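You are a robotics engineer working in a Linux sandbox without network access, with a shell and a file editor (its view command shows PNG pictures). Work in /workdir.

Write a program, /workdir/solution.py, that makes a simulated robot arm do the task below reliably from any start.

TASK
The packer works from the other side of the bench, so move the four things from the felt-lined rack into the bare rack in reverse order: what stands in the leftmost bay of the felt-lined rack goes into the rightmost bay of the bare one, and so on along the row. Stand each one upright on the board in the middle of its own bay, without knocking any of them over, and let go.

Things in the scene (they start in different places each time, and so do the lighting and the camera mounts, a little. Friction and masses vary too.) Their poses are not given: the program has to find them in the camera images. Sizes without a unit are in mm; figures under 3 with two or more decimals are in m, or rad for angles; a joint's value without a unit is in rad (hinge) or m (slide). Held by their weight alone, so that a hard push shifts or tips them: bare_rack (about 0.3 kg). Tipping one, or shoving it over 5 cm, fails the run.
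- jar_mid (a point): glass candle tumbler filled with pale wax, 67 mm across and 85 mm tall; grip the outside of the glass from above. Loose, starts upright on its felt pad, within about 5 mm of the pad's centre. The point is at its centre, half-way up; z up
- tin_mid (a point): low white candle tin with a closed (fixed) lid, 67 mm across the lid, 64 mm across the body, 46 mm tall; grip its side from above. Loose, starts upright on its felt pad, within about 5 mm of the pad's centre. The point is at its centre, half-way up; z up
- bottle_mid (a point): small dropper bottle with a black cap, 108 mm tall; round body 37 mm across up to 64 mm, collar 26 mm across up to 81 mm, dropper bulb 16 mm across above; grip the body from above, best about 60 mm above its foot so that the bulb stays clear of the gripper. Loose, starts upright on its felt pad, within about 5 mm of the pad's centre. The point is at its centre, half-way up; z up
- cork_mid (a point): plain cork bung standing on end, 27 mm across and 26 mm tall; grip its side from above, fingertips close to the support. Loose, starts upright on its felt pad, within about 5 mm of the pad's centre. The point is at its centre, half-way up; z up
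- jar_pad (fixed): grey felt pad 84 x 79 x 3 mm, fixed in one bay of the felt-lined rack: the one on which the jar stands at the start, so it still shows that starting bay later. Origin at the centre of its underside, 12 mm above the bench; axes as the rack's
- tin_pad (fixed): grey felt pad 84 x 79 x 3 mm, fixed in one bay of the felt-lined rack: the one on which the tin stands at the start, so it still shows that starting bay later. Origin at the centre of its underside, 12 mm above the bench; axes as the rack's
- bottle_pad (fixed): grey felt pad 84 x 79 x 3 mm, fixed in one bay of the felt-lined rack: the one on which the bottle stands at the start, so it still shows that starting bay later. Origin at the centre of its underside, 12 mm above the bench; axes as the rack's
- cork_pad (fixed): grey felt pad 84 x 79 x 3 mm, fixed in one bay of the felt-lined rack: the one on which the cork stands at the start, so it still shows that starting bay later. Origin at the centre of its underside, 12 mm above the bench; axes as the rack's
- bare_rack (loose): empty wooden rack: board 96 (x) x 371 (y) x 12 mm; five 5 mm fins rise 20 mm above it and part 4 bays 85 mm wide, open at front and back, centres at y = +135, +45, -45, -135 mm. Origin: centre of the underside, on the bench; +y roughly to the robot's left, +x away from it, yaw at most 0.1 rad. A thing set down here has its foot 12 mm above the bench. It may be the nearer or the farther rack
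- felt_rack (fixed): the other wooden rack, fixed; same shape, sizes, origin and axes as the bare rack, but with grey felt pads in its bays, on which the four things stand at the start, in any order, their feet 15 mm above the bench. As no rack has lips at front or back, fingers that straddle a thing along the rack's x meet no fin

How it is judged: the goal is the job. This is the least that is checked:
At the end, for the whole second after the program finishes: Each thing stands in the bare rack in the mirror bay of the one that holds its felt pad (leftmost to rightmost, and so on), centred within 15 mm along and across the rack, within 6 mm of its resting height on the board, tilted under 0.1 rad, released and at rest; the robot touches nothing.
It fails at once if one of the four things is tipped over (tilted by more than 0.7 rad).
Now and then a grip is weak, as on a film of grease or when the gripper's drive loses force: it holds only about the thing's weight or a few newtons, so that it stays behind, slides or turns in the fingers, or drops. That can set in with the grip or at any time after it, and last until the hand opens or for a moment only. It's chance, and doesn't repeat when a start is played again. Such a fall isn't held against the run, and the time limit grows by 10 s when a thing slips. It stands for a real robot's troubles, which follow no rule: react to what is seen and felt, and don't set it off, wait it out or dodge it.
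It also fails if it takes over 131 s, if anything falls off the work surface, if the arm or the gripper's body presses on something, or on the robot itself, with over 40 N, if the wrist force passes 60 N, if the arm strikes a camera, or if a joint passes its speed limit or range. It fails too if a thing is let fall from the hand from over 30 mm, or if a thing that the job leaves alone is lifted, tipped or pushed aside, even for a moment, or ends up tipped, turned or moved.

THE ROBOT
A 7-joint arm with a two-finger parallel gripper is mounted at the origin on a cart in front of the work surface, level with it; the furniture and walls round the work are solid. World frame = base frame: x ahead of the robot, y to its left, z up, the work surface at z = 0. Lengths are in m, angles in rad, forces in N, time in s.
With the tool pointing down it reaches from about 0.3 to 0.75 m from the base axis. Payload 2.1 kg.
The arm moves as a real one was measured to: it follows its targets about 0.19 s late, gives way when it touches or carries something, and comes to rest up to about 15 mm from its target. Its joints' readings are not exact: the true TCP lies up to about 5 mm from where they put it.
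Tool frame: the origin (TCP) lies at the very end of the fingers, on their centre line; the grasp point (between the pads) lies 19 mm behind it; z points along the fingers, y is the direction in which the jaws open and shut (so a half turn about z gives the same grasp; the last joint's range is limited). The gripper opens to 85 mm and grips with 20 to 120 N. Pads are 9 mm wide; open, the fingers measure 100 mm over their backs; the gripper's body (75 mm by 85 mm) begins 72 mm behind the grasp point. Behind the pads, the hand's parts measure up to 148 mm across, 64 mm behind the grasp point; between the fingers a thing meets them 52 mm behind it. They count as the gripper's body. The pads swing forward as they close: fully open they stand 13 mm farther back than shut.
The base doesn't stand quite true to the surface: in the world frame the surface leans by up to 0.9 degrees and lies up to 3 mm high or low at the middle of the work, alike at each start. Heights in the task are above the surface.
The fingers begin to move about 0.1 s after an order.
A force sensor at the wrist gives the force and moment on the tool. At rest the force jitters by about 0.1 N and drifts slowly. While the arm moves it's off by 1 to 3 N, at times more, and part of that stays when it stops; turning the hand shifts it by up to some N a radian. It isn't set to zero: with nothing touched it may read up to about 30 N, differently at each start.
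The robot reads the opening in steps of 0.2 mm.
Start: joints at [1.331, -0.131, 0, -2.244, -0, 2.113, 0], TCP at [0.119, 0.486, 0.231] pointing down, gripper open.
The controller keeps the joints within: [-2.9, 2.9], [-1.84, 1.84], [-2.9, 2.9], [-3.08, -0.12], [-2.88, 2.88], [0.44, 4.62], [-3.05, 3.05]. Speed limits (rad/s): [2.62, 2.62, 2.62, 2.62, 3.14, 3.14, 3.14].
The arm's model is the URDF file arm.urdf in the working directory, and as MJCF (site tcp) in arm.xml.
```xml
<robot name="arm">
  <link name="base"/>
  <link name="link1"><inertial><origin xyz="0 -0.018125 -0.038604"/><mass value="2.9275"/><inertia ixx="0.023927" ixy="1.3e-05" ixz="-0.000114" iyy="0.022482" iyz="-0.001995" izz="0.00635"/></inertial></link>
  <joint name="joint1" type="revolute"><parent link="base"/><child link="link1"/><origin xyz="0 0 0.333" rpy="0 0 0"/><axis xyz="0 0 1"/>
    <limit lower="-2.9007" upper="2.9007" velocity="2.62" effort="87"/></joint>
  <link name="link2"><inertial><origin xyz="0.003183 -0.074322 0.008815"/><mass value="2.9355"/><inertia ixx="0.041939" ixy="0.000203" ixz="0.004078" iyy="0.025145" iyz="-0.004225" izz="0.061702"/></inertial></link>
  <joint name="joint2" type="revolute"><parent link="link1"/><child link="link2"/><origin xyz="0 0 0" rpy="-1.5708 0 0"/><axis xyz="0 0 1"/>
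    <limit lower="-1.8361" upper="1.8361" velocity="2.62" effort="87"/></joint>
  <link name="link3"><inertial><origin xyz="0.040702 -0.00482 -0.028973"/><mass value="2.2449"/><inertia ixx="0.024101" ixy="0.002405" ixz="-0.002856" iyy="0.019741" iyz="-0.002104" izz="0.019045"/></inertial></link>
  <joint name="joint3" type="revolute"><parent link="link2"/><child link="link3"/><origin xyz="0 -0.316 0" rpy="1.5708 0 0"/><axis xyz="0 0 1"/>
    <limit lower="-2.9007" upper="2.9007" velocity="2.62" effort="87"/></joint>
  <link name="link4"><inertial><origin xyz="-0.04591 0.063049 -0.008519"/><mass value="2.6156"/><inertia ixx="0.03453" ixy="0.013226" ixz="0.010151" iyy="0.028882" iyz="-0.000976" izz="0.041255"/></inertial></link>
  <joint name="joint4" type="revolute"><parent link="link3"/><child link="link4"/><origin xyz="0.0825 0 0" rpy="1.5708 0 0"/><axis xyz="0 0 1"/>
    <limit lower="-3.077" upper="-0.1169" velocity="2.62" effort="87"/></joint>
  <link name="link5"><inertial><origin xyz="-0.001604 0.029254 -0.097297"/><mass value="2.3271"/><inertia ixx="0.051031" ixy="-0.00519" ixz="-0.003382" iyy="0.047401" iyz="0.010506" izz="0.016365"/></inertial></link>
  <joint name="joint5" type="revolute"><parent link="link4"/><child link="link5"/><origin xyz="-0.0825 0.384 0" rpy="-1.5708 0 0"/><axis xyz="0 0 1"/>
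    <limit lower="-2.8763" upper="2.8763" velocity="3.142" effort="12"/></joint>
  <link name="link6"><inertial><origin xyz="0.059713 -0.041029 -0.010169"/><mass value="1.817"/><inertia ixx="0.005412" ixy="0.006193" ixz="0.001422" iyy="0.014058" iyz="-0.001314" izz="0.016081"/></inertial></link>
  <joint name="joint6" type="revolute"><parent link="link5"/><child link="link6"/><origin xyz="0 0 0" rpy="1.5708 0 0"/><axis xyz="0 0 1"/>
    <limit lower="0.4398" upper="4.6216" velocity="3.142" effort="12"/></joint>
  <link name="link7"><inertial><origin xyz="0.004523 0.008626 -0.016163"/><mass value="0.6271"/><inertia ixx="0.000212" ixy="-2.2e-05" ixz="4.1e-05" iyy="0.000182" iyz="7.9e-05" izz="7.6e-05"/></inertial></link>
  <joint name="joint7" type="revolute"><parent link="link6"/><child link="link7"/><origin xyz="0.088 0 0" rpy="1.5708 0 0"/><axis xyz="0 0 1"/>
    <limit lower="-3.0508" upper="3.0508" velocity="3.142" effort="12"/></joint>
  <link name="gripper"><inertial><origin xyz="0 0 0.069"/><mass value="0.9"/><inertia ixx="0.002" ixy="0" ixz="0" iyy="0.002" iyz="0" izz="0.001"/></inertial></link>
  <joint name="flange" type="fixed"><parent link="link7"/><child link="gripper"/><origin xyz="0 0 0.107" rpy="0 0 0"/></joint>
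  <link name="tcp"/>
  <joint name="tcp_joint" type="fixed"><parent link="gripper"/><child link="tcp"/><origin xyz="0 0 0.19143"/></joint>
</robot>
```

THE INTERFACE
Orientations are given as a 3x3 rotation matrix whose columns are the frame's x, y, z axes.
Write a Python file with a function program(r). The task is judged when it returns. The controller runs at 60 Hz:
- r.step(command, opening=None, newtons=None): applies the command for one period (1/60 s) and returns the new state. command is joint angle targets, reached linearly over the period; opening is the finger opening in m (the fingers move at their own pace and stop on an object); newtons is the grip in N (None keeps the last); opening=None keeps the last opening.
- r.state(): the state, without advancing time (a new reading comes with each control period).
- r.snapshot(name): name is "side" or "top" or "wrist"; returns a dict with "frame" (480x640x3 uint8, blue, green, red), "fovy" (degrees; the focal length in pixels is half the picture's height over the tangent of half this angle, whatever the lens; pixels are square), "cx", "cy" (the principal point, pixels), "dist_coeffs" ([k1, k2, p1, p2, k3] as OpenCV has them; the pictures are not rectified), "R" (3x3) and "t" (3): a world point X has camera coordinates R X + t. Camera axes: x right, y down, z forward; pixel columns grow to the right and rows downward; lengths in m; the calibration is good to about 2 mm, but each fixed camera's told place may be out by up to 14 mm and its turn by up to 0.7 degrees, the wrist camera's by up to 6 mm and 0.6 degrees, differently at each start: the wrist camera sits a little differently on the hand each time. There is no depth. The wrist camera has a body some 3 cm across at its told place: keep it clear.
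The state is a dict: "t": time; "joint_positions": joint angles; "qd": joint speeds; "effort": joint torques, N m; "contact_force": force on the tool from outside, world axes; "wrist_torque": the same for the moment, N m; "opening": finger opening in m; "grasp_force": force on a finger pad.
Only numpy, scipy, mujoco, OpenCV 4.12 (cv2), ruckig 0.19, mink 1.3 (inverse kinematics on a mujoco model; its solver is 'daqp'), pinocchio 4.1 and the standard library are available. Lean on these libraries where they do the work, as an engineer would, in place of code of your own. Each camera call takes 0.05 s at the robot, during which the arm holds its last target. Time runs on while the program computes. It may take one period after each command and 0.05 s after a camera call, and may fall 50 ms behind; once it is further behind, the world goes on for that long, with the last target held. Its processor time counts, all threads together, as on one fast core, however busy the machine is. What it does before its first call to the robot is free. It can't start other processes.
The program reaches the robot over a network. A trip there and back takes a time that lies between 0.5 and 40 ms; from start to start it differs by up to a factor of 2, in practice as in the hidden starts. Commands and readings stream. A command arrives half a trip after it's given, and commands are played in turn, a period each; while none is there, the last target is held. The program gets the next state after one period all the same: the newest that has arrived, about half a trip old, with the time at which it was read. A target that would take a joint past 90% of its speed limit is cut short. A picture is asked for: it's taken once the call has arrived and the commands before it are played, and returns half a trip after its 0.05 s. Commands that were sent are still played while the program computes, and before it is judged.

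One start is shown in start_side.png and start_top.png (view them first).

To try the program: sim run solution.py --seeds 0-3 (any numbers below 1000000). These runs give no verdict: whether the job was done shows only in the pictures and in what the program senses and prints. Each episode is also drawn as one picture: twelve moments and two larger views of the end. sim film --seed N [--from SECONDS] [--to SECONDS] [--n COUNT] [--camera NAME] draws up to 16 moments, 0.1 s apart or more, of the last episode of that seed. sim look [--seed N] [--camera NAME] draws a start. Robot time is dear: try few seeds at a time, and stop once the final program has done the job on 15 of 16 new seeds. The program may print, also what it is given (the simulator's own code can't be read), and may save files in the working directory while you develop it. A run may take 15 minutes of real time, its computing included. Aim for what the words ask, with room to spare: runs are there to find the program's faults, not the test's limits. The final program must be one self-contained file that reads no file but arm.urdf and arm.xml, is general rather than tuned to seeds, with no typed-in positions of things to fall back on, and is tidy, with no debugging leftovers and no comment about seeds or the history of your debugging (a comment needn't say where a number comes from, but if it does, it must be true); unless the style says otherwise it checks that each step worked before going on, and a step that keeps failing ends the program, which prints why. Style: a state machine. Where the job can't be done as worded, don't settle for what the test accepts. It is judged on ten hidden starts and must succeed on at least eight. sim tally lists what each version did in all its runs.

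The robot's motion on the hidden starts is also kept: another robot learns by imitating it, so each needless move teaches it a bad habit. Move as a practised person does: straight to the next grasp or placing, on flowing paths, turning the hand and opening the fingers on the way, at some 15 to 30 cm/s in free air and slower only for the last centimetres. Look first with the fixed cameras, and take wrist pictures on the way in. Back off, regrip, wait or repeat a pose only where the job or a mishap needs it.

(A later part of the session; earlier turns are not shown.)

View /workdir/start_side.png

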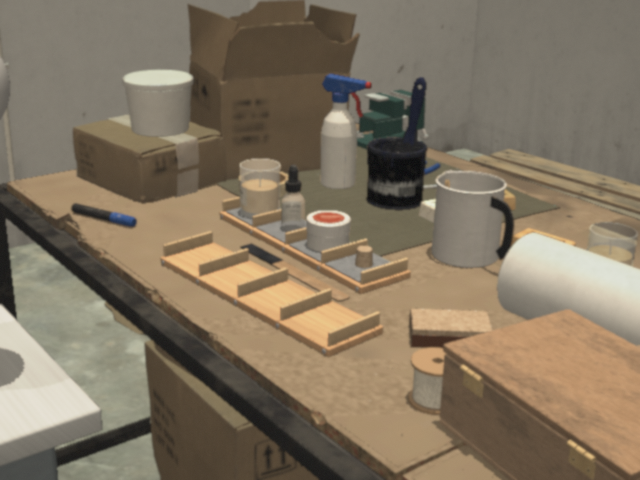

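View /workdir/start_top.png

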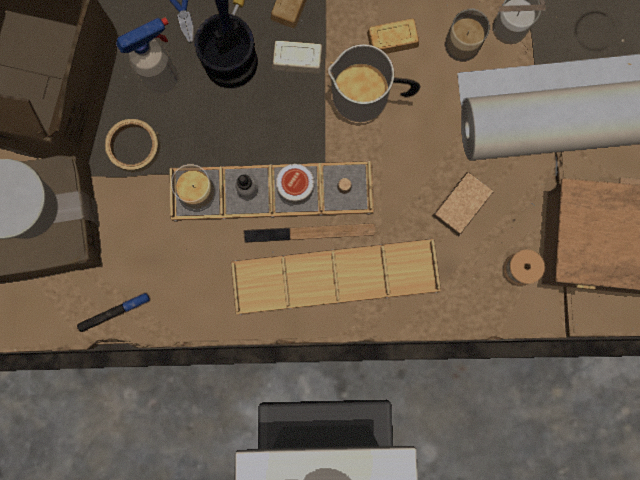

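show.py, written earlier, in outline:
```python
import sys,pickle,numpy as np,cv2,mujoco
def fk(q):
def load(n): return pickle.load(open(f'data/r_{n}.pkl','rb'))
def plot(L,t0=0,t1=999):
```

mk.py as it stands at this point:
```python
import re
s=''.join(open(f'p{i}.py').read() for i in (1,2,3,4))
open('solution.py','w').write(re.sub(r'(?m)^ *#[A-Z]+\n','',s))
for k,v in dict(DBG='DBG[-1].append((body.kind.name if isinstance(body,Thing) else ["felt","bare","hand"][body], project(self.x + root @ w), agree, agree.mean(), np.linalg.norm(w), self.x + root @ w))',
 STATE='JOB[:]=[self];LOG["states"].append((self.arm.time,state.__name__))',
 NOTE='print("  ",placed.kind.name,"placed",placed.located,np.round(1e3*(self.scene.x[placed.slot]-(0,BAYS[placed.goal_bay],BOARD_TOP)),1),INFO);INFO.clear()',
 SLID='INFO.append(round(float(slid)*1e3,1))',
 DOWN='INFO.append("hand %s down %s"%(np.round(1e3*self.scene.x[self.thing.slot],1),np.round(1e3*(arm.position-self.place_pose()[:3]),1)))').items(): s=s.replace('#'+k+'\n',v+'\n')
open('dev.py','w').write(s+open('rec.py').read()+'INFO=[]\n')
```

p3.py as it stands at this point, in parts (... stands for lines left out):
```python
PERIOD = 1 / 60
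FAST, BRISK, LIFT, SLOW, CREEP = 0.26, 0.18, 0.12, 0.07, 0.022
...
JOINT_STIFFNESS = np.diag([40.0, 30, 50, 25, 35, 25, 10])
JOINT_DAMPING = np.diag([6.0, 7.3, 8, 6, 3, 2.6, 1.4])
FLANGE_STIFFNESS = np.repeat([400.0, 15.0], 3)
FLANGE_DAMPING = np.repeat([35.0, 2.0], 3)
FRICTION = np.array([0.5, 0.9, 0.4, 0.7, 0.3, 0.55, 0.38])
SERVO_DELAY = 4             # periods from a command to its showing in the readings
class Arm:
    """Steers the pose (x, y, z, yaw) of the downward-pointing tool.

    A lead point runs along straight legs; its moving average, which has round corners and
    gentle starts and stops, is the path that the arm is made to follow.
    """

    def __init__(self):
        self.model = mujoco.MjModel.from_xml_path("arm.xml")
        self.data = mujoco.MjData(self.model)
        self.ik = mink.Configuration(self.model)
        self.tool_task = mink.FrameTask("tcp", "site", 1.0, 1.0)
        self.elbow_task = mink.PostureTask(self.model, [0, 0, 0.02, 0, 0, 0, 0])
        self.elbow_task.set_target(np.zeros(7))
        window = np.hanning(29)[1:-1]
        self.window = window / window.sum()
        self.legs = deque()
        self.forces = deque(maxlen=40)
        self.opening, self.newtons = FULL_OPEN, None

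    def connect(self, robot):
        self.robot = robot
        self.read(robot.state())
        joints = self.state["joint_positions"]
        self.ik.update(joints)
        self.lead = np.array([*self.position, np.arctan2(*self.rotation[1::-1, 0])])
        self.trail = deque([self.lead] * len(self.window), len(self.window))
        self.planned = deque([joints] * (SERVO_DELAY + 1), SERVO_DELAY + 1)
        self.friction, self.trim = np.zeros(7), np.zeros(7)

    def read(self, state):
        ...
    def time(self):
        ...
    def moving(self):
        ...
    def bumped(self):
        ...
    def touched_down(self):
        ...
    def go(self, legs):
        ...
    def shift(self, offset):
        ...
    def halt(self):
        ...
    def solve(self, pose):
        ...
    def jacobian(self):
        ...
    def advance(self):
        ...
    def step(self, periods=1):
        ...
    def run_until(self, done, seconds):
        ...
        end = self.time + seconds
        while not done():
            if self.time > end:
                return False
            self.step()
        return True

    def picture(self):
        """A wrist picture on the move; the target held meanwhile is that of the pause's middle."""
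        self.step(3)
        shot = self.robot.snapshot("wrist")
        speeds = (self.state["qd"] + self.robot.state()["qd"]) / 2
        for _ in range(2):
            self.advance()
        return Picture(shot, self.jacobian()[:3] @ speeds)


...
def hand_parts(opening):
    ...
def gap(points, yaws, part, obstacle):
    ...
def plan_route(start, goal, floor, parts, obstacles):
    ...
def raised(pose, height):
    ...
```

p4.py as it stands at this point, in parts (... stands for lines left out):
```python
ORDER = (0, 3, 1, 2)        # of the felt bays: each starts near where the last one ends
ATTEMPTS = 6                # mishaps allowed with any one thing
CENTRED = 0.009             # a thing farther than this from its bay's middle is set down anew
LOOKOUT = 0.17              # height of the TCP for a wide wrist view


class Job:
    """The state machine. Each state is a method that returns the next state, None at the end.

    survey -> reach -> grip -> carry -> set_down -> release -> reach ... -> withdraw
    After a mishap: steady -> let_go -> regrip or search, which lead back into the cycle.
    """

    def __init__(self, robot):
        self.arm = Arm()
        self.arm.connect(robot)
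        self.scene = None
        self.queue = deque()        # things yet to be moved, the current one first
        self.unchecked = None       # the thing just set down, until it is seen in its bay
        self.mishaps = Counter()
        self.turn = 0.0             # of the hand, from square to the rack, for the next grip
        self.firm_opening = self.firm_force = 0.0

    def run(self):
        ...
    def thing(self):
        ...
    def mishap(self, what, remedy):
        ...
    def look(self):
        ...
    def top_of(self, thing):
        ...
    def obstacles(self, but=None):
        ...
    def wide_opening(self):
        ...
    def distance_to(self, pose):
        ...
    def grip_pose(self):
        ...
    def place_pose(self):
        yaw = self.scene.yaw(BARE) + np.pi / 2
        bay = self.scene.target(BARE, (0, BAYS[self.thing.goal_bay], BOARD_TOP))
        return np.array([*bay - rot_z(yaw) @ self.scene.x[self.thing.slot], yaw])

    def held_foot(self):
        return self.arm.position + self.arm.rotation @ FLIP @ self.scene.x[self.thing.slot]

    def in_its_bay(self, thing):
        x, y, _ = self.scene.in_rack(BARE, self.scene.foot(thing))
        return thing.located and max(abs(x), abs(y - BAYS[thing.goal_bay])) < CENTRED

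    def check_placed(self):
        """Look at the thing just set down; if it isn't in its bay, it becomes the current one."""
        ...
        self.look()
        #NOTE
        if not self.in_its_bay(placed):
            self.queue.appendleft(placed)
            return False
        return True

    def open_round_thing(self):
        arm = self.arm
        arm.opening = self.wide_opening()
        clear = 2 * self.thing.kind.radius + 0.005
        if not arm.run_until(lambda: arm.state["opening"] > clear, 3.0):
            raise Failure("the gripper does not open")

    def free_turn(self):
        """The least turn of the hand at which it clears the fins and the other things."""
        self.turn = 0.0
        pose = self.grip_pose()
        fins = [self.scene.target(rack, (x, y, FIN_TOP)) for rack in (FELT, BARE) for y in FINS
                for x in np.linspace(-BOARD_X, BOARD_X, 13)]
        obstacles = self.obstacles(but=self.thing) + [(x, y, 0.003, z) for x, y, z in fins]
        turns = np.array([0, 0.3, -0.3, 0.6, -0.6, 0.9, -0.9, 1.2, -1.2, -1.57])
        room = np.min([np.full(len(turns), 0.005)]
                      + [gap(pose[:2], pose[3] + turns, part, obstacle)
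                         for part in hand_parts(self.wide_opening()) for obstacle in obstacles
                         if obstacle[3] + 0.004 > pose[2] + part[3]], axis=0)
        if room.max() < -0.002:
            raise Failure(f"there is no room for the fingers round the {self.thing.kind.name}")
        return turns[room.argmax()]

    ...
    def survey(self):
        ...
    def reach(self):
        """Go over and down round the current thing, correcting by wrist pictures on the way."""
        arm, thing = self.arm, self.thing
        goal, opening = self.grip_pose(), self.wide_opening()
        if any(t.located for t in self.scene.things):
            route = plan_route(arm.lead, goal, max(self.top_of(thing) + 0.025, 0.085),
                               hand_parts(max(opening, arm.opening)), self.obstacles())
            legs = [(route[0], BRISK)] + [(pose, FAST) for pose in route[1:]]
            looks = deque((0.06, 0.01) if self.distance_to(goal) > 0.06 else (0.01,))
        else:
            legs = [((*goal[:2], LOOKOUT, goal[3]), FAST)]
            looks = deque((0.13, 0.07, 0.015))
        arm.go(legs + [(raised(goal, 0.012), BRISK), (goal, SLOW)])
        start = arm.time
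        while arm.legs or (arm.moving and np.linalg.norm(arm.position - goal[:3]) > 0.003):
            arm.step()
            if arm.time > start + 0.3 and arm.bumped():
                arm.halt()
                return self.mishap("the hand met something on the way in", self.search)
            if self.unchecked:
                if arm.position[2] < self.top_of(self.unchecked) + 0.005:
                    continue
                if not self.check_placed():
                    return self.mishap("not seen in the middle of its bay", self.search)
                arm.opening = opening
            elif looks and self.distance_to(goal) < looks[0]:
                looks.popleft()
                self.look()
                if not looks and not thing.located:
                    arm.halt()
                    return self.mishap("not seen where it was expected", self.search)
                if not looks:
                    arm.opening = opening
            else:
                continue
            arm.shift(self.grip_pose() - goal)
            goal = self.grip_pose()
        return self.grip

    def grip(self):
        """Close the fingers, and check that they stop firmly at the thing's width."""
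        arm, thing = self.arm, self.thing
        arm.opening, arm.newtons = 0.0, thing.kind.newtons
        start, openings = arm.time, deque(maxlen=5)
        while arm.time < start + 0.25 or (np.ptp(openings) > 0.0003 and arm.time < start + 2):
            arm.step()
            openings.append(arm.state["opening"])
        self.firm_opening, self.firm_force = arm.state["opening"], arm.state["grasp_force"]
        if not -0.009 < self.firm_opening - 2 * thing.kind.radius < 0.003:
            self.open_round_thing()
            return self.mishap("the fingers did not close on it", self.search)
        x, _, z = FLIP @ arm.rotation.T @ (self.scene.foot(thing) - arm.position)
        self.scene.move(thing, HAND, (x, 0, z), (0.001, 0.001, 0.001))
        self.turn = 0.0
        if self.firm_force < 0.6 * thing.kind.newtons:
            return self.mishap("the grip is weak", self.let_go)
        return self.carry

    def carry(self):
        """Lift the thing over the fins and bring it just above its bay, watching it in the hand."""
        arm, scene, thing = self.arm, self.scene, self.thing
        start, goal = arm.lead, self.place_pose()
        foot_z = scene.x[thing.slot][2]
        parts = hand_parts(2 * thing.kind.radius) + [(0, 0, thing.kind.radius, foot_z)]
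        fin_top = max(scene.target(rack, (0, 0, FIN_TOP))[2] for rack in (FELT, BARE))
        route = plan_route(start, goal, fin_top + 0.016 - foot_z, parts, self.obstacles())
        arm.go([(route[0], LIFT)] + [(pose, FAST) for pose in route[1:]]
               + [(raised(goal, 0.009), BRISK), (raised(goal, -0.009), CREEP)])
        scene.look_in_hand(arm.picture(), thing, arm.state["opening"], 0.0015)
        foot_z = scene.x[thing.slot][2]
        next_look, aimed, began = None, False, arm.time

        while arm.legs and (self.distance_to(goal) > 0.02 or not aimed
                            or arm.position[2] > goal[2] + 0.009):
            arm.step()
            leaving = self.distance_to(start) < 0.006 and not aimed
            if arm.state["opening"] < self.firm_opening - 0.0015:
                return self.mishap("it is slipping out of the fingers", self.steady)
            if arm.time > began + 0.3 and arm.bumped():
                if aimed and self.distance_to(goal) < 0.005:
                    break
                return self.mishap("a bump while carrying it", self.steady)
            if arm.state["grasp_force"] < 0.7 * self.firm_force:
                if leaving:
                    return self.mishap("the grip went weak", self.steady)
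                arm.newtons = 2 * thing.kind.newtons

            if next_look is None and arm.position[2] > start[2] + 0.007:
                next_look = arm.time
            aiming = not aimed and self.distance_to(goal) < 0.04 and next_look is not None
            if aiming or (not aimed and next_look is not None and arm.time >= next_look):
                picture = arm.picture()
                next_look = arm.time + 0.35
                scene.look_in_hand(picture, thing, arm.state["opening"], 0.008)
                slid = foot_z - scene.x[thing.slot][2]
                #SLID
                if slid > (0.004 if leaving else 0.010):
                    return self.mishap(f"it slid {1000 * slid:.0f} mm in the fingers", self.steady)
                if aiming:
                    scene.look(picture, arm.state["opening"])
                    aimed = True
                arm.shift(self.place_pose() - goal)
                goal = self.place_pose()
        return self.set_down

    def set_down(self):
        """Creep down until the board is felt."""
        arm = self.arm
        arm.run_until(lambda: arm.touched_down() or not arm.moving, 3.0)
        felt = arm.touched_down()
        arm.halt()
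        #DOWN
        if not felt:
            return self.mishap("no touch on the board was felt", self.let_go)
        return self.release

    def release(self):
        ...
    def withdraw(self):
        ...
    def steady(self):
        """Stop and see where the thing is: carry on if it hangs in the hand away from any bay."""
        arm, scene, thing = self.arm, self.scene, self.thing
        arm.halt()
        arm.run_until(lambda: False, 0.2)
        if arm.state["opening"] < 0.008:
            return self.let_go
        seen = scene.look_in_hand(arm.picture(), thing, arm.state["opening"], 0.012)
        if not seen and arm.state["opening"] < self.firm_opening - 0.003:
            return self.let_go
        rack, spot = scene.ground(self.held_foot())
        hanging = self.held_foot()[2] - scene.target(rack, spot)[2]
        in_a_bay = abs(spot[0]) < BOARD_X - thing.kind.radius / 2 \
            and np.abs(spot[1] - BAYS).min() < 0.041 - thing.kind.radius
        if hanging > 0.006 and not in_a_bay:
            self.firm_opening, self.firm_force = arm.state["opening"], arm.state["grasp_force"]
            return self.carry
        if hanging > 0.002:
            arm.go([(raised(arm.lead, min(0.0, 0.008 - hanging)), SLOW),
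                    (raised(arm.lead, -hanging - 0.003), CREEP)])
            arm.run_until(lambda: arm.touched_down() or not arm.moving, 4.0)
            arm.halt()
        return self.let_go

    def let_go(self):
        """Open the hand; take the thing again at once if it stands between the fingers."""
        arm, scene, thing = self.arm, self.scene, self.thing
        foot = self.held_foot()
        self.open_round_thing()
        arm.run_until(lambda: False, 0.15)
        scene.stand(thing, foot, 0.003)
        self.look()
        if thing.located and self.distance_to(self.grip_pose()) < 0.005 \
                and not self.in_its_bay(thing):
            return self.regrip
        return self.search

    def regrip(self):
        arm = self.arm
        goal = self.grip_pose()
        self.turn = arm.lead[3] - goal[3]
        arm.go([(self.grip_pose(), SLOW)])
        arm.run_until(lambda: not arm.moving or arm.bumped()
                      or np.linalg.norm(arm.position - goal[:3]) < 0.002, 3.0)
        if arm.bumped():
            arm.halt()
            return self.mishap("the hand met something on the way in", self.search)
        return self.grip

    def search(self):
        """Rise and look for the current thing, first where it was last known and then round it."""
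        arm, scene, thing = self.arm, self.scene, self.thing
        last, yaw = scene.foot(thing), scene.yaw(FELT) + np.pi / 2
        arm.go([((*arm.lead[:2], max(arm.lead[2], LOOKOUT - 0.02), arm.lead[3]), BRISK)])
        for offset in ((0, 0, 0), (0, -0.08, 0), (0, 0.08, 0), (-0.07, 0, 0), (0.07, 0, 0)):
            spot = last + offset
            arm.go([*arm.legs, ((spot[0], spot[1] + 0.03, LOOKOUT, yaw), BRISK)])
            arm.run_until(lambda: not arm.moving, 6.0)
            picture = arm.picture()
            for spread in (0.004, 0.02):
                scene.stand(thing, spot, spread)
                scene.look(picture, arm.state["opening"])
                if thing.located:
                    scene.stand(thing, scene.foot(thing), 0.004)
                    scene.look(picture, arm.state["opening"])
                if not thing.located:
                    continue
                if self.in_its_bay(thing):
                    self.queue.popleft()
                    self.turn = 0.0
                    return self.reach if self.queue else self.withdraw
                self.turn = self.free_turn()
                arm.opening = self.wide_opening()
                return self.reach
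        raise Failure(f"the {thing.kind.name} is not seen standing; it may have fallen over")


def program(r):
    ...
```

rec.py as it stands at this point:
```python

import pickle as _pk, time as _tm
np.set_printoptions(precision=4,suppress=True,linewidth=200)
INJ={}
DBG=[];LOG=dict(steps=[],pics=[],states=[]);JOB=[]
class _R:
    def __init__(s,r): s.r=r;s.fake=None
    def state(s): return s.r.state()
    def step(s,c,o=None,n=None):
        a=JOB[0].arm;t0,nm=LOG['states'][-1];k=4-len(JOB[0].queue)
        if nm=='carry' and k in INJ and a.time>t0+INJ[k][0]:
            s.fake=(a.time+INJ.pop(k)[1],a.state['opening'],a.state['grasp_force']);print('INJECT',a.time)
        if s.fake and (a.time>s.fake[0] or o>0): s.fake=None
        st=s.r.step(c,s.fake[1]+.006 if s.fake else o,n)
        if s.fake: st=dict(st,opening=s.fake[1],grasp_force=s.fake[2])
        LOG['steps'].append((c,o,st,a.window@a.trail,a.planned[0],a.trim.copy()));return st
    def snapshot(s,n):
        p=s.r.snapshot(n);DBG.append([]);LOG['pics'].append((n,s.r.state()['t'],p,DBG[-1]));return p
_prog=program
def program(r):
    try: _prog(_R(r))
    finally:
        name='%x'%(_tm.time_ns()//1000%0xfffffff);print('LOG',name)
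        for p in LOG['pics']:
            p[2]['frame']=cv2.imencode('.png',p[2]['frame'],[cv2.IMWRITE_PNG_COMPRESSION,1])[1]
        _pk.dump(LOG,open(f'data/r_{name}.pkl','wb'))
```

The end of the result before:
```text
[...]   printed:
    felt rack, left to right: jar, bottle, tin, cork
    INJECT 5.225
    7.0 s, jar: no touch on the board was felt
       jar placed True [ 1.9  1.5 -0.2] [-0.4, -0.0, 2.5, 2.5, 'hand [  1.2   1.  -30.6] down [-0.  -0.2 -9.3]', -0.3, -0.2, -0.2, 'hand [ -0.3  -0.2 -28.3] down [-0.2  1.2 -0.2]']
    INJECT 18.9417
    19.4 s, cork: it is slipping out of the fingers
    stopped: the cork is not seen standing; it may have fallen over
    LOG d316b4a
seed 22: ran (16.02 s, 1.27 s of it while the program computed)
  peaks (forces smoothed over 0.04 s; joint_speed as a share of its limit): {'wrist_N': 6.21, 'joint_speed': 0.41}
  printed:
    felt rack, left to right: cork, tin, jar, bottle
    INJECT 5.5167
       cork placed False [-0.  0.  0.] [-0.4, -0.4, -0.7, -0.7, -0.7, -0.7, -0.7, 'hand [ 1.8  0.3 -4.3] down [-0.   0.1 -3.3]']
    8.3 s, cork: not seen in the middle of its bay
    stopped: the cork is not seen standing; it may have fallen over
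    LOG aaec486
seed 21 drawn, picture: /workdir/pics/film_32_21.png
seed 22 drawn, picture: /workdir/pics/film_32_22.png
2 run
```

```bash
cd /workdir; python show.py d316b4a 5 23 | cut -c1-150; cp w.png w0.png; python show.py aaec486 5 14 | cut -c1-150; python - <<'E'
from show import *
for n in ('52243e5','d316b4a','aaec486'): print([(round(t,1),s) for t,s in load(n)['states']])
E
```

View /workdir/w0.png

View /workdir/w.png

```text
5.1 jar 0.96/0.1 [ 0.3  0.6 -0.1  2.3 12.1 -0.9]
5.4 jar 0.88/1.1 [ 0.3  0.6 -0.1  2.3 11.8 -0.8]
5.8 jar 0.19/1.1 felt 1.00/0.6 bare 0.85/3.7 [-0.1  1.3 -0.2  4.2  7.4 -6. ]
7.4 bare 1.00/3.3 [ 1.7  1.9  0.7  3.3 10.9  1.6]
8.7 felt 1.00/1.2 bare 0.70/1.6 jar 0.14/1.3 felt 1.00/0.4 bare 0.82/1.4 jar 0.18/4.2 [ 0.8  2.7 -0.   3.6  8.8  4.1]
10.0 felt 1.00/1.2 bare 0.86/1.0 jar 0.11/2.5 felt 1.00/0.4 bare 0.86/0.5 jar 0.14/1.5 [1.4 3.3 0.2 3.5 9.9 5.8]
11.7 felt 1.00/2.3 bare 0.96/0.7 jar 0.18/1.2 felt 1.00/0.6 bare 0.96/0.6 jar 0.96/1.9 felt 1.00/0.4 bare 1.00/0.6 jar 0.96/0.4 [ 0.1  1.8 -0.2  3.3 1
12.8 felt 1.00/1.1 bare 1.00/0.7 jar 0.93/0.5 [ 0.6  1.2 -0.   3.1 11.4  7.6]
13.7 jar 0.96/0.4 [ 0.6  1.2 -0.   3.1 11.5  7.6]
14.1 jar 0.88/0.2 [ 0.6  1.2 -0.   3.1 11.4  7.6]
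14.4 jar 0.96/0.1 [ 0.6  1.2 -0.   3.1 11.4  7.7]
14.6 jar 0.96/0.1 bare 1.00/1.6 [ 0.4  2.1  0.2  3.2 11.6  8.2]
16.0 felt 1.00/0.4 bare 1.00/1.2 jar 0.93/0.8 [ 0.7  2.4  0.   3.2 12.3  8.2]
16.6 felt 1.00/1.3 bare 1.00/0.7 cork 1.00/1.2 [ 1.2  2.6  0.3  3.2 12.8  8.3]
16.8 felt 1.00/0.8 cork 1.00/0.8 [ 1.3  2.6  0.1  3.2 13.5  7.9]
17.7 cork 1.00/0.5 [ 1.3  2.6  0.1  3.2 13.6  7.8]
18.1 cork 1.00/0.1 [ 1.3  2.6  0.1  3.2 13.6  7.8]
18.5 cork 0.62/0.0 cork 0.15/0.2 cork 1.00/0.0 [ 1.3  2.6  0.1  3.2 13.6  7.8]
18.9 cork 0.15/2.0 cork 0.15/0.2 cork 1.00/0.1 [ 1.3  2.6  0.1  3.2 13.5  7.8]
19.2 cork 0.08/1.0 cork 0.08/2.1 cork 0.31/1.5 [ 1.3  2.6  0.1  3.2 13.6  7.8]
20.2 bare 1.00/1.3 cork 0.00/0.0 cork 0.06/1.4 cork 0.19/1.1 [ 0.4  2.4  0.6  3.4 14.6  6.9]
21.6 felt 1.00/2.4 bare 1.00/0.8 cork 0.00/0.8 cork 0.14/0.6 cork 0.17/0.4 felt 1.00/0.4 bare 1.00/0.8 cork 0.28/3.7 cork 0.31/4.0 cork 0.33/2.0 [-0.4
22.7 felt 1.00/1.0 bare 1.00/0.6 cork 0.03/0.9 cork 0.00/0.0 cork 0.17/0.8 felt 1.00/0.2 bare 1.00/0.5 cork 0.31/5.2 cork 0.31/4.2 cork 0.36/1.9 [-0.5
5.3 cork 0.54/0.2 cork 0.15/2.8 cork 0.77/0.4 [0.2 0.6 0.3 2.4 7.5 3.4]
5.7 cork 0.46/0.3 cork 0.38/0.3 cork 0.92/0.1 [0.2 0.6 0.3 2.4 7.5 3.4]
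6.1 cork 0.00/0.0 cork 0.08/1.6 cork 0.23/2.4 [0.2 0.6 0.3 2.4 7.5 3.3]
6.4 cork 0.08/1.6 cork 0.08/2.6 cork 0.38/3.5 [0.2 0.6 0.3 2.5 7.5 3.4]
6.8 cork 0.00/1.5 cork 0.23/0.9 cork 0.15/0.7 [0.2 0.6 0.3 2.4 7.5 3.4]
6.9 cork 0.00/0.0 cork 0.00/0.0 cork 0.38/2.1 bare 1.00/0.3 [0.2 0.6 0.3 2.2 7.9 4.1]
8.3 bare 1.00/2.6 cork 0.00/0.0 cork 0.00/0.0 cork 0.11/0.8 [-0.6  1.1  0.4  2.1  8.1  4.5]
9.3 bare 1.00/2.7 cork 0.00/0.0 cork 0.00/0.0 cork 0.06/1.7 bare 1.00/0.6 cork 0.28/4.1 cork 0.14/3.7 cork 0.39/3.9 [-0.9  2.8  0.4  2.1  6.2  4.8]
10.3 bare 1.00/0.7 cork 0.03/0.6 cork 0.14/2.9 cork 0.00/0.2 bare 1.00/0.3 cork 0.28/2.6 cork 0.17/0.6 cork 0.47/4.7 [-0.7  2.8  0.7  2.   5.8  5.3]
11.7 bare 1.00/1.0 cork 0.00/0.0 cork 0.00/0.0 cork 0.08/1.5 bare 1.00/0.2 cork 0.25/4.2 cork 0.25/3.6 cork 0.33/4.0 [-1.5  2.6  0.6  2.1  6.8  4.9]
12.9 bare 1.00/0.7 cork 0.00/0.2 cork 0.11/2.1 cork 0.11/1.9 bare 1.00/0.5 cork 0.22/4.0 cork 0.11/1.7 cork 0.33/2.0 [-1.6  3.   1.1  2.1  6.2  5. ]
[(0.0, 'survey'), (0.0, 'reach'), (3.8, 'grip'), (4.2, 'carry'), (4.6, 'steady'), (6.0, 'let_go'), (6.3, 'regrip'), (7.0, 'grip'), (7.4, 'carry'), (7.6, 'steady'), (7.8, 'let_go'), (8.2, 'regrip'), (8.6, 'grip'), (9.0, 'carry'), (11.2, 'set_down'), (11.5, 'release'), (11.7, 'reach'), (13.6, 'grip'), (14.0, 'carry'), (14.4, 'steady'), (14.8, 'let_go'), (15.1, 'search'), (16.4, 'reach'), (17.9, 'grip'), (18.3, 'carry'), (20.4, 'set_down'), (20.7, 'release'), (20.9, 'reach'), (23.2, 'grip'), (23.5, 'carry'), (23.9, 'steady'), (24.1, 'let_go'), (24.5, 'search'), (25.7, 'reach'), (27.1, 'grip'), (27.4, 'carry'), (29.0, 'set_down'), (29.3, 'release'), (29.5, 'reach'), (31.4, 'grip'), (31.7, 'carry'), (32.1, 'steady'), (32.3, 'let_go'), (32.7, 'search'), (34.1, 'reach'), (35.4, 'grip'), (35.7, 'carry'), (37.4, 'set_down'), (37.6, 'release'), (37.8, 'withdraw')]
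[(0.0, 'survey'), (0.0, 'reach'), (3.9, 'grip'), (4.2, 'carry'), (6.1, 'set_down'), (7.0, 'let_go'), (7.3, 'search'), (11.6, 'reach'), (13.3, 'grip'), (13.6, 'carry'), (14.8, 'set_down'), (15.1, 'release'), (15.3, 'reach'), (17.2, 'grip'), (17.6, 'carry'), (19.4, 'steady'), (19.7, 'let_go'), (20.2, 'search')]
[(0.0, 'survey'), (0.0, 'reach'), (4.1, 'grip'), (4.5, 'carry'), (7.2, 'set_down'), (7.6, 'release'), (7.8, 'reach'), (8.3, 'search')]
```

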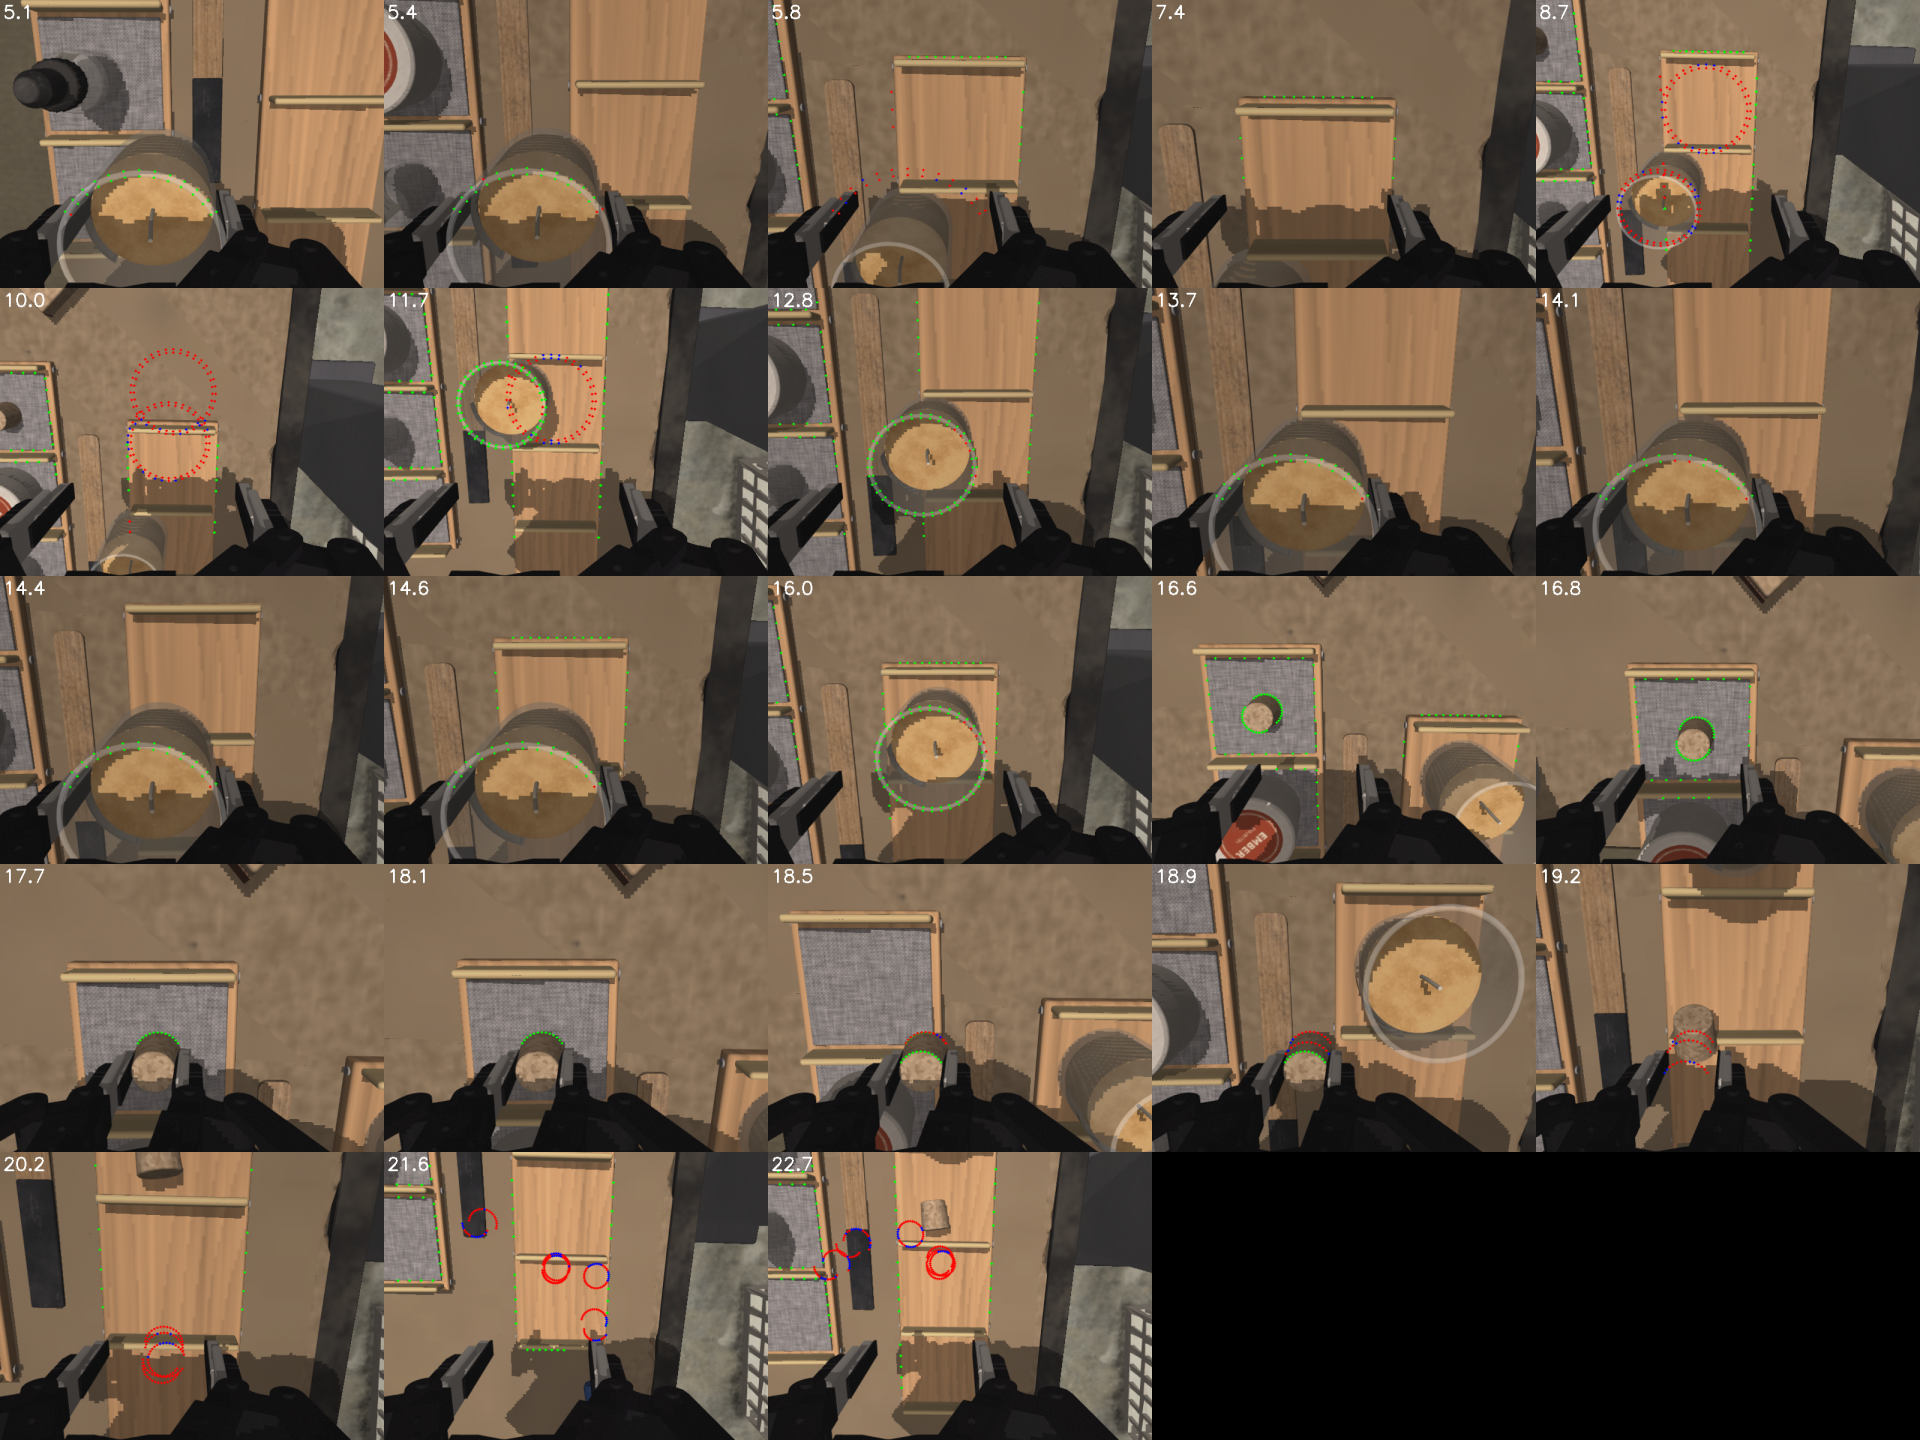

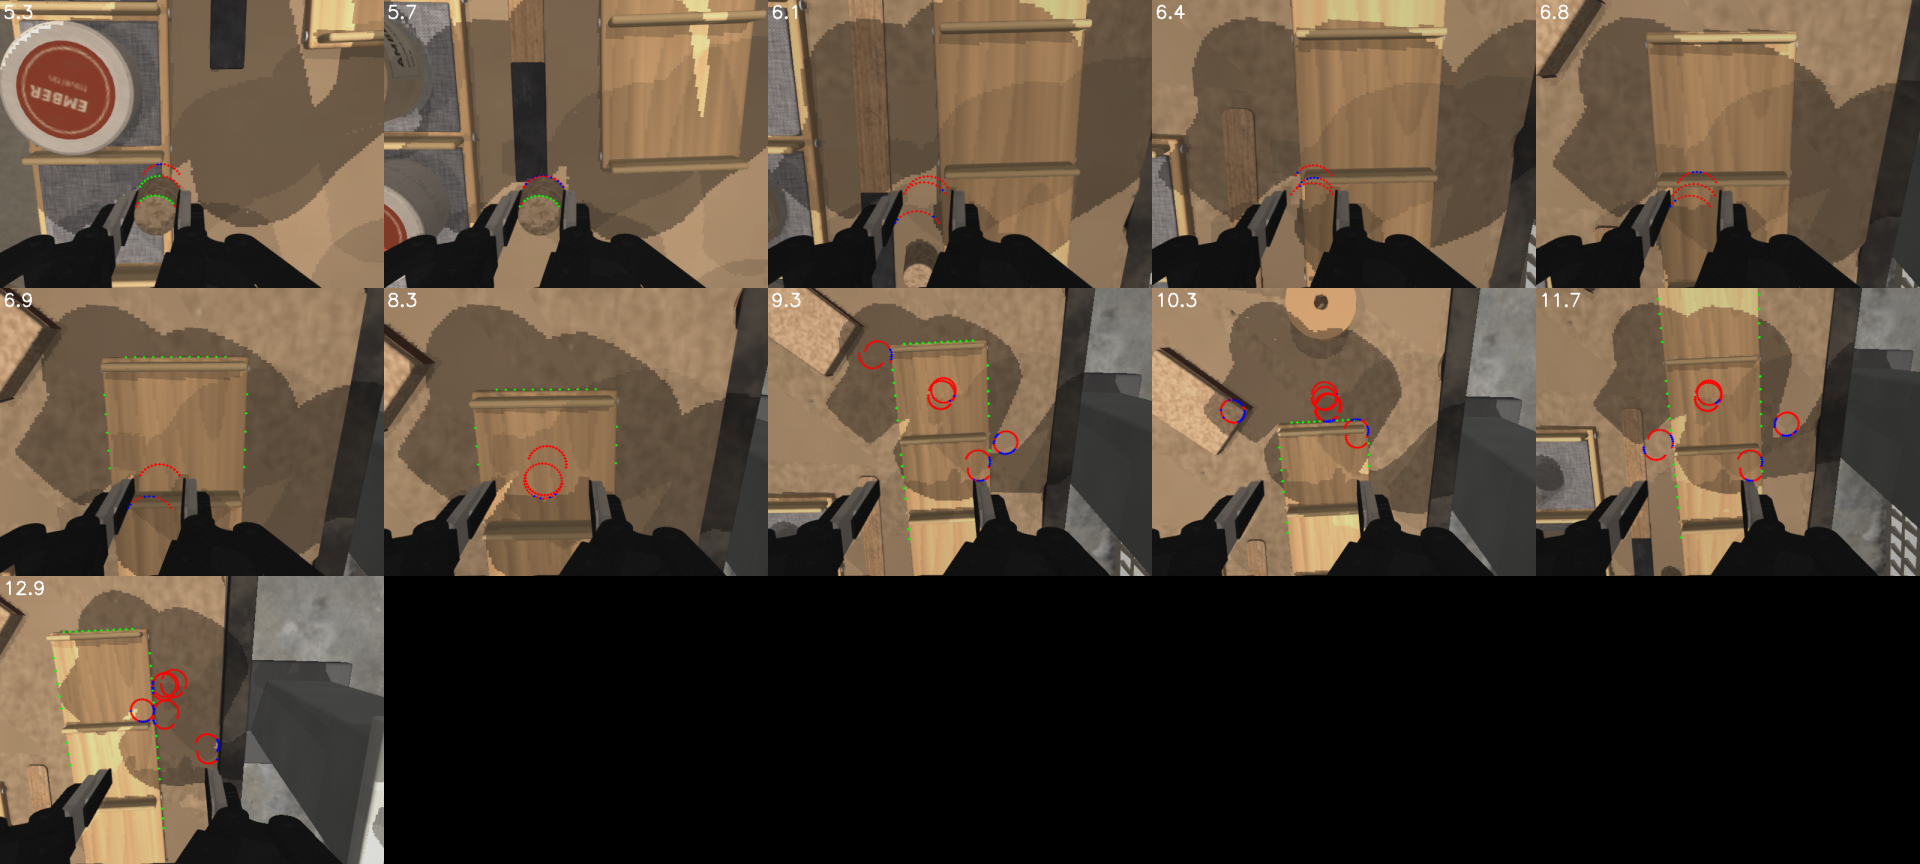

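```bash
cd /workdir; python - <<'E'
s=open('p3.py').read()
s=s.replace("    def __init__(self):\n        self.model","    def __init__(self, robot):\n        self.model").replace("\n    def connect(self, robot):\n","\n")
s=s.replace("    def picture(self):",'''    def pause(self, seconds):
        self.run_until(lambda: False, seconds)

    def picture(self):''')
open('p3.py','w').write(s)
s=open('p4.py').read()
s=s.replace("        self.arm = Arm()\n        self.arm.connect(robot)\n","        self.arm = Arm(robot)\n")
s=s.replace("0.9, -0.9, 1.2, -1.2, -1.57]","-0.9, -1.2, -1.57, -1.9, -2.2]")
a=s.index("    def in_its_bay");b=s.index("    def open_round_thing")
s=s[:a]+'''    def off_centre(self, thing):
        """How far a standing thing is from the middle of its bay in the bare rack."""
        x, y, _ = self.scene.in_rack(BARE, self.scene.foot(thing))
        return np.hypot(x, y - BAYS[thing.goal_bay])

    def confirm(self, thing):
        """Whether the thing has been seen standing in the middle of its bay; says so if it has."""
        if not thing.located or self.off_centre(thing) > CENTRED:
            return False
        print(f"{self.arm.time:.1f} s, {thing.kind.name}: stands in bay {thing.goal_bay + 1}, "
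              f"{1000 * self.off_centre(thing):.0f} mm from its middle")
        #NOTE
        return True

    def check_placed(self):
        """Look at the thing just set down; if it isn't in its bay, it becomes the current one."""
        placed, self.unchecked = self.unchecked, None
        self.look()
        if self.confirm(placed):
            return True
        self.queue.appendleft(placed)
        return False

'''+s[b:]
a=s.index("    def carry(self)");b=s.index("    def set_down")
s=s[:a]+'''    def lift(self):
        """Start the route to the bay, and see that the thing rises with the hand."""
        arm, scene, thing = self.arm, self.scene, self.thing
        start, goal = arm.lead, self.place_pose()
        foot_z = scene.x[thing.slot][2]
        parts = hand_parts(2 * thing.kind.radius) + [(0, 0, thing.kind.radius, foot_z)]
        fin_top = max(scene.target(rack, (0, 0, FIN_TOP))[2] for rack in (FELT, BARE))
        floor = max(fin_top + 0.016 - foot_z, start[2] + 0.015)
        route = plan_route(start, goal, floor, parts, self.obstacles())
        arm.go([(route[0], LIFT)] + [(pose, FAST) for pose in route[1:]]
               + [(raised(goal, 0.009), BRISK), (raised(goal, -0.009), CREEP)])
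        self.goal = goal
        scene.look_in_hand(arm.picture(), thing, arm.state["opening"], 0.0015)
        self.firm_height = scene.x[thing.slot][2]
        arm.run_until(lambda: arm.position[2] > start[2] + 0.007 or self.grip_is_weak(), 1.5)
        if self.grip_is_weak():
            return self.mishap("the grip went weak", self.steady)
        if self.slide(arm.picture()) > 0.004:
            return self.mishap("it stays behind", self.steady)
        return self.carry

    def carry(self):
        """Follow the route to just above the bay, watching and feeling the thing in the hand."""
        arm, thing = self.arm, self.thing
        next_look, aimed = arm.time + 0.4, False
        while arm.legs and not (aimed and arm.position[2] < self.goal[2] + 0.009):
            arm.step()
            if arm.state["opening"] < self.firm_opening - 0.003:
                return self.mishap("it slipped out of the fingers", self.steady)
            if arm.bumped():
                return self.mishap("a bump while carrying it", self.steady)
            if self.grip_is_weak():
                arm.newtons = 1.5 * thing.kind.newtons
            distance = self.distance_to(self.goal)
            if not aimed and (distance < 0.04 or (distance > 0.09 and arm.time > next_look)):
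                picture = arm.picture()
                next_look, aimed = arm.time + 0.4, distance < 0.04
                if self.slide(picture) > 0.010:
                    return self.mishap("it is sliding in the fingers", self.steady)
                if aimed:
                    self.scene.look(picture, arm.state["opening"])
                self.aim(self.place_pose())
        return self.set_down

'''+s[b:]
s=s.replace('''            return self.mishap("the grip is weak", self.let_go)
        return self.carry''','''            return self.mishap("the grip is weak", self.let_go)
        return self.lift''').replace('''arm.state["grasp_force"]
            return self.carry''','''arm.state["grasp_force"]
            return self.lift''').replace("grip -> carry ->","grip -> lift -> carry ->")
s=s.replace("        self.firm_opening = self.firm_force = 0.0\n","        self.goal = None            # the pose that the present route leads to\n        self.firm_opening = self.firm_force = self.firm_height = 0.0    # of the grip when made\n")
s=s.replace('''    def off_centre''','''    def aim(self, goal):
        """Correct the route for a newly measured goal."""
        self.arm.shift(goal - self.goal)
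        self.goal = goal

    def grip_is_weak(self):
        return self.arm.state["grasp_force"] < 0.7 * self.firm_force

    def slide(self, picture):
        """How far the held thing has been seen to slide down since it was gripped."""
        self.scene.look_in_hand(picture, self.thing, self.arm.state["opening"], 0.008)
        slid = self.firm_height - self.scene.x[self.thing.slot][2]
        #SLID
        return slid

    def off_centre''')
s=s.replace('''        start = arm.time
        while arm.legs or (arm.moving and np.linalg.norm(arm.position - goal[:3]) > 0.003):''','''        self.goal, start = goal, arm.time
        while arm.legs or (arm.moving and np.linalg.norm(arm.position - self.goal[:3]) > 0.003):''').replace("elif looks and self.distance_to(goal)","elif looks and self.distance_to(self.goal)").replace('''            arm.shift(self.grip_pose() - goal)
            goal = self.grip_pose()
''','''            self.aim(self.grip_pose())
''')
s=s.replace("arm.run_until(lambda: False, 0.2)","arm.pause(0.2)")
a=s.index("    def let_go");b=s.index("    def regrip")
s=s[:a]+'''    def let_go(self):
        """Open the hand; take the thing again at once if it stands between the fingers."""
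        arm, scene, thing = self.arm, self.scene, self.thing
        self.open_round_thing()
        arm.pause(0.1)
        floor = scene.target(*scene.ground(self.held_foot()))[2] - arm.position[2]
        scene.move(thing, HAND, (*scene.x[thing.slot][:2], floor), (0.002, 0.002, 0.001))
        seen = scene.fit(arm.picture(), MOUNT, thing)
        scene.stand(thing, self.held_foot(), 0.003)
        if not seen:
            return self.search
        if self.off_centre(thing) < CENTRED:
            self.unchecked = self.queue.popleft()
            return self.reach if self.queue else self.withdraw
        self.turn = arm.lead[3] - self.grip_pose()[3]
        return self.regrip

'''+s[b:]
a=s.index("    def regrip");b=s.index("    def search")
s=s[:a]+'''    def regrip(self):
        arm, goal = self.arm, self.grip_pose()
        arm.go([(goal, SLOW)])
        arm.run_until(lambda: not arm.moving or arm.bumped()
                      or np.linalg.norm(arm.position - goal[:3]) < 0.002, 3.0)
        if arm.bumped():
            arm.halt()
            return self.mishap("the hand met something on the way in", self.search)
        return self.grip

'''+s[b:]
s=s.replace("                if self.in_its_bay(thing):\n","                if self.confirm(thing):\n")
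open('p4.py','w').write(s)
s=open('mk.py').read()
import re
s=re.sub(r" NOTE=.*\n",""" NOTE='print("     ",np.round(1e3*(self.scene.x[thing.slot]-(0,BAYS[thing.goal_bay],BOARD_TOP)),1),INFO);INFO.clear()',\n""",s)
open('mk.py','w').write(s)
s=open('rec.py').read().replace("nm=='carry'","nm in('carry','lift')");open('rec.py','w').write(s)
E
python mk.py
sed 's/^INJ={}/INJ={0:(0,9),1:(0,9),2:(0,9),3:(0,9)}/' dev.py > inj1.py
sed 's/^INJ={}/INJ={0:(.8,.22),1:(.7,.22),2:(.5,.22),3:(.6,.22)}/' dev.py > inj2.py
sim run inj1.py --seeds 23; sim run inj2.py --seeds 24-26
```

```text
seed 23: ran (35.39 s, 1.38 s of it while the program computed)
  peaks (forces smoothed over 0.04 s; joint_speed as a share of its limit): {'wrist_N': 17.91, 'joint_speed': 0.42}
  printed:
    felt rack, left to right: jar, cork, bottle, tin
    INJECT 4.2417
    4.6 s, jar: it stays behind
    10.8 s, jar: stands in bay 4, 3 mm from its middle
          [2.5 1.7 0. ] [7.6, -0.8, -0.7, -0.8, -0.9, -0.9, -0.9, 'hand [ -2.6   0.3 -28.9] down [ 0.1  0.9 -0.1]']
    INJECT 12.6417
    13.0 s, tin: it stays behind
    16.5 s, tin: stands in bay 1, 3 mm from its middle
          [ 1.4 -2.9 -0.5] [8.1, -0.4, -0.4, -0.4, -0.5, 'hand [ -0.6  -0.1 -18.6] down [ 0.3 -0.1  0.2]']
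    INJECT 18.2833
    18.6 s, cork: it stays behind
    23.6 s, cork: stands in bay 3, 0 mm from its middle
          [-0.5 -0.1 -0.2] [6.5, 0.5, -0.3, -0.6, 0.5, 'hand [-0.9 -0.1 -5.9] down [-1.5 -0.1 -0.6]']
    INJECT 26.2417
    26.6 s, bottle: it stays behind
    28.6 s, bottle: the grip went weak
    33.1 s, bottle: stands in bay 2, 1 mm from its middle
          [ 0.5 -0.9 -0.2] [7.3, 0.3, 0.2, 0.4, 'hand [  1.1   0.1 -43.3] down [-1.6 -0.4  0.5]']
    done: each thing was seen standing in its mirror bay
    LOG f656330
seed 23 drawn, picture: /workdir/pics/film_33_23.png
1 run
seed 24: ran (14.54 s, 1.31 s of it while the program computed)
  peaks (forces smoothed over 0.04 s; joint_speed as a share of its limit): {'wrist_N': 5.68, 'joint_speed': 0.32}
  printed:
    felt rack, left to right: bottle, cork, tin, jar
    INJECT 5.2333
    5.7 s, bottle: it slipped out of the fingers
    stopped: the bottle is not seen standing; it may have fallen over
    LOG 5d90fac
seed 25: ran (21.22 s, 0.92 s of it while the program computed)
  peaks (forces smoothed over 0.04 s; joint_speed as a share of its limit): {'wrist_N': 13.38, 'joint_speed': 0.39}
  printed:
    felt rack, left to right: jar, bottle, tin, cork
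    4.3 s, jar: the grip went weak
    INJECT 6.8417
    7.3 s, jar: it slipped out of the fingers
    14.1 s, jar: stands in bay 4, 1 mm from its middle
          [ 0.4 -1.4 -0.3] [0.1, 5.8, 5.3, -3.7, -5.0, -4.8, 'hand [ -1.7   0.1 -23.7] down [-0.6 -1.  -0.2]']
    INJECT 16.9
    17.3 s, cork: it slipped out of the fingers
    stopped: there is no room for the fingers round the cork
    LOG 8b3d51d
seed 26: ran (14.42 s, 1.16 s of it while the program computed)
  peaks (forces smoothed over 0.04 s; joint_speed as a share of its limit): {'wrist_N': 5.23, 'joint_speed': 0.42}
  printed:
    felt rack, left to right: bottle, jar, tin, cork
    INJECT 5.2083
    5.6 s, bottle: it slipped out of the fingers
    stopped: the bottle is not seen standing; it may have fallen over
    LOG 5489c0a
seed 24 drawn, picture: /workdir/pics/film_36_24.png
seed 25 drawn, picture: /workdir/pics/film_36_25.png
seed 26 drawn, picture: /workdir/pics/film_36_26.png
3 run
```

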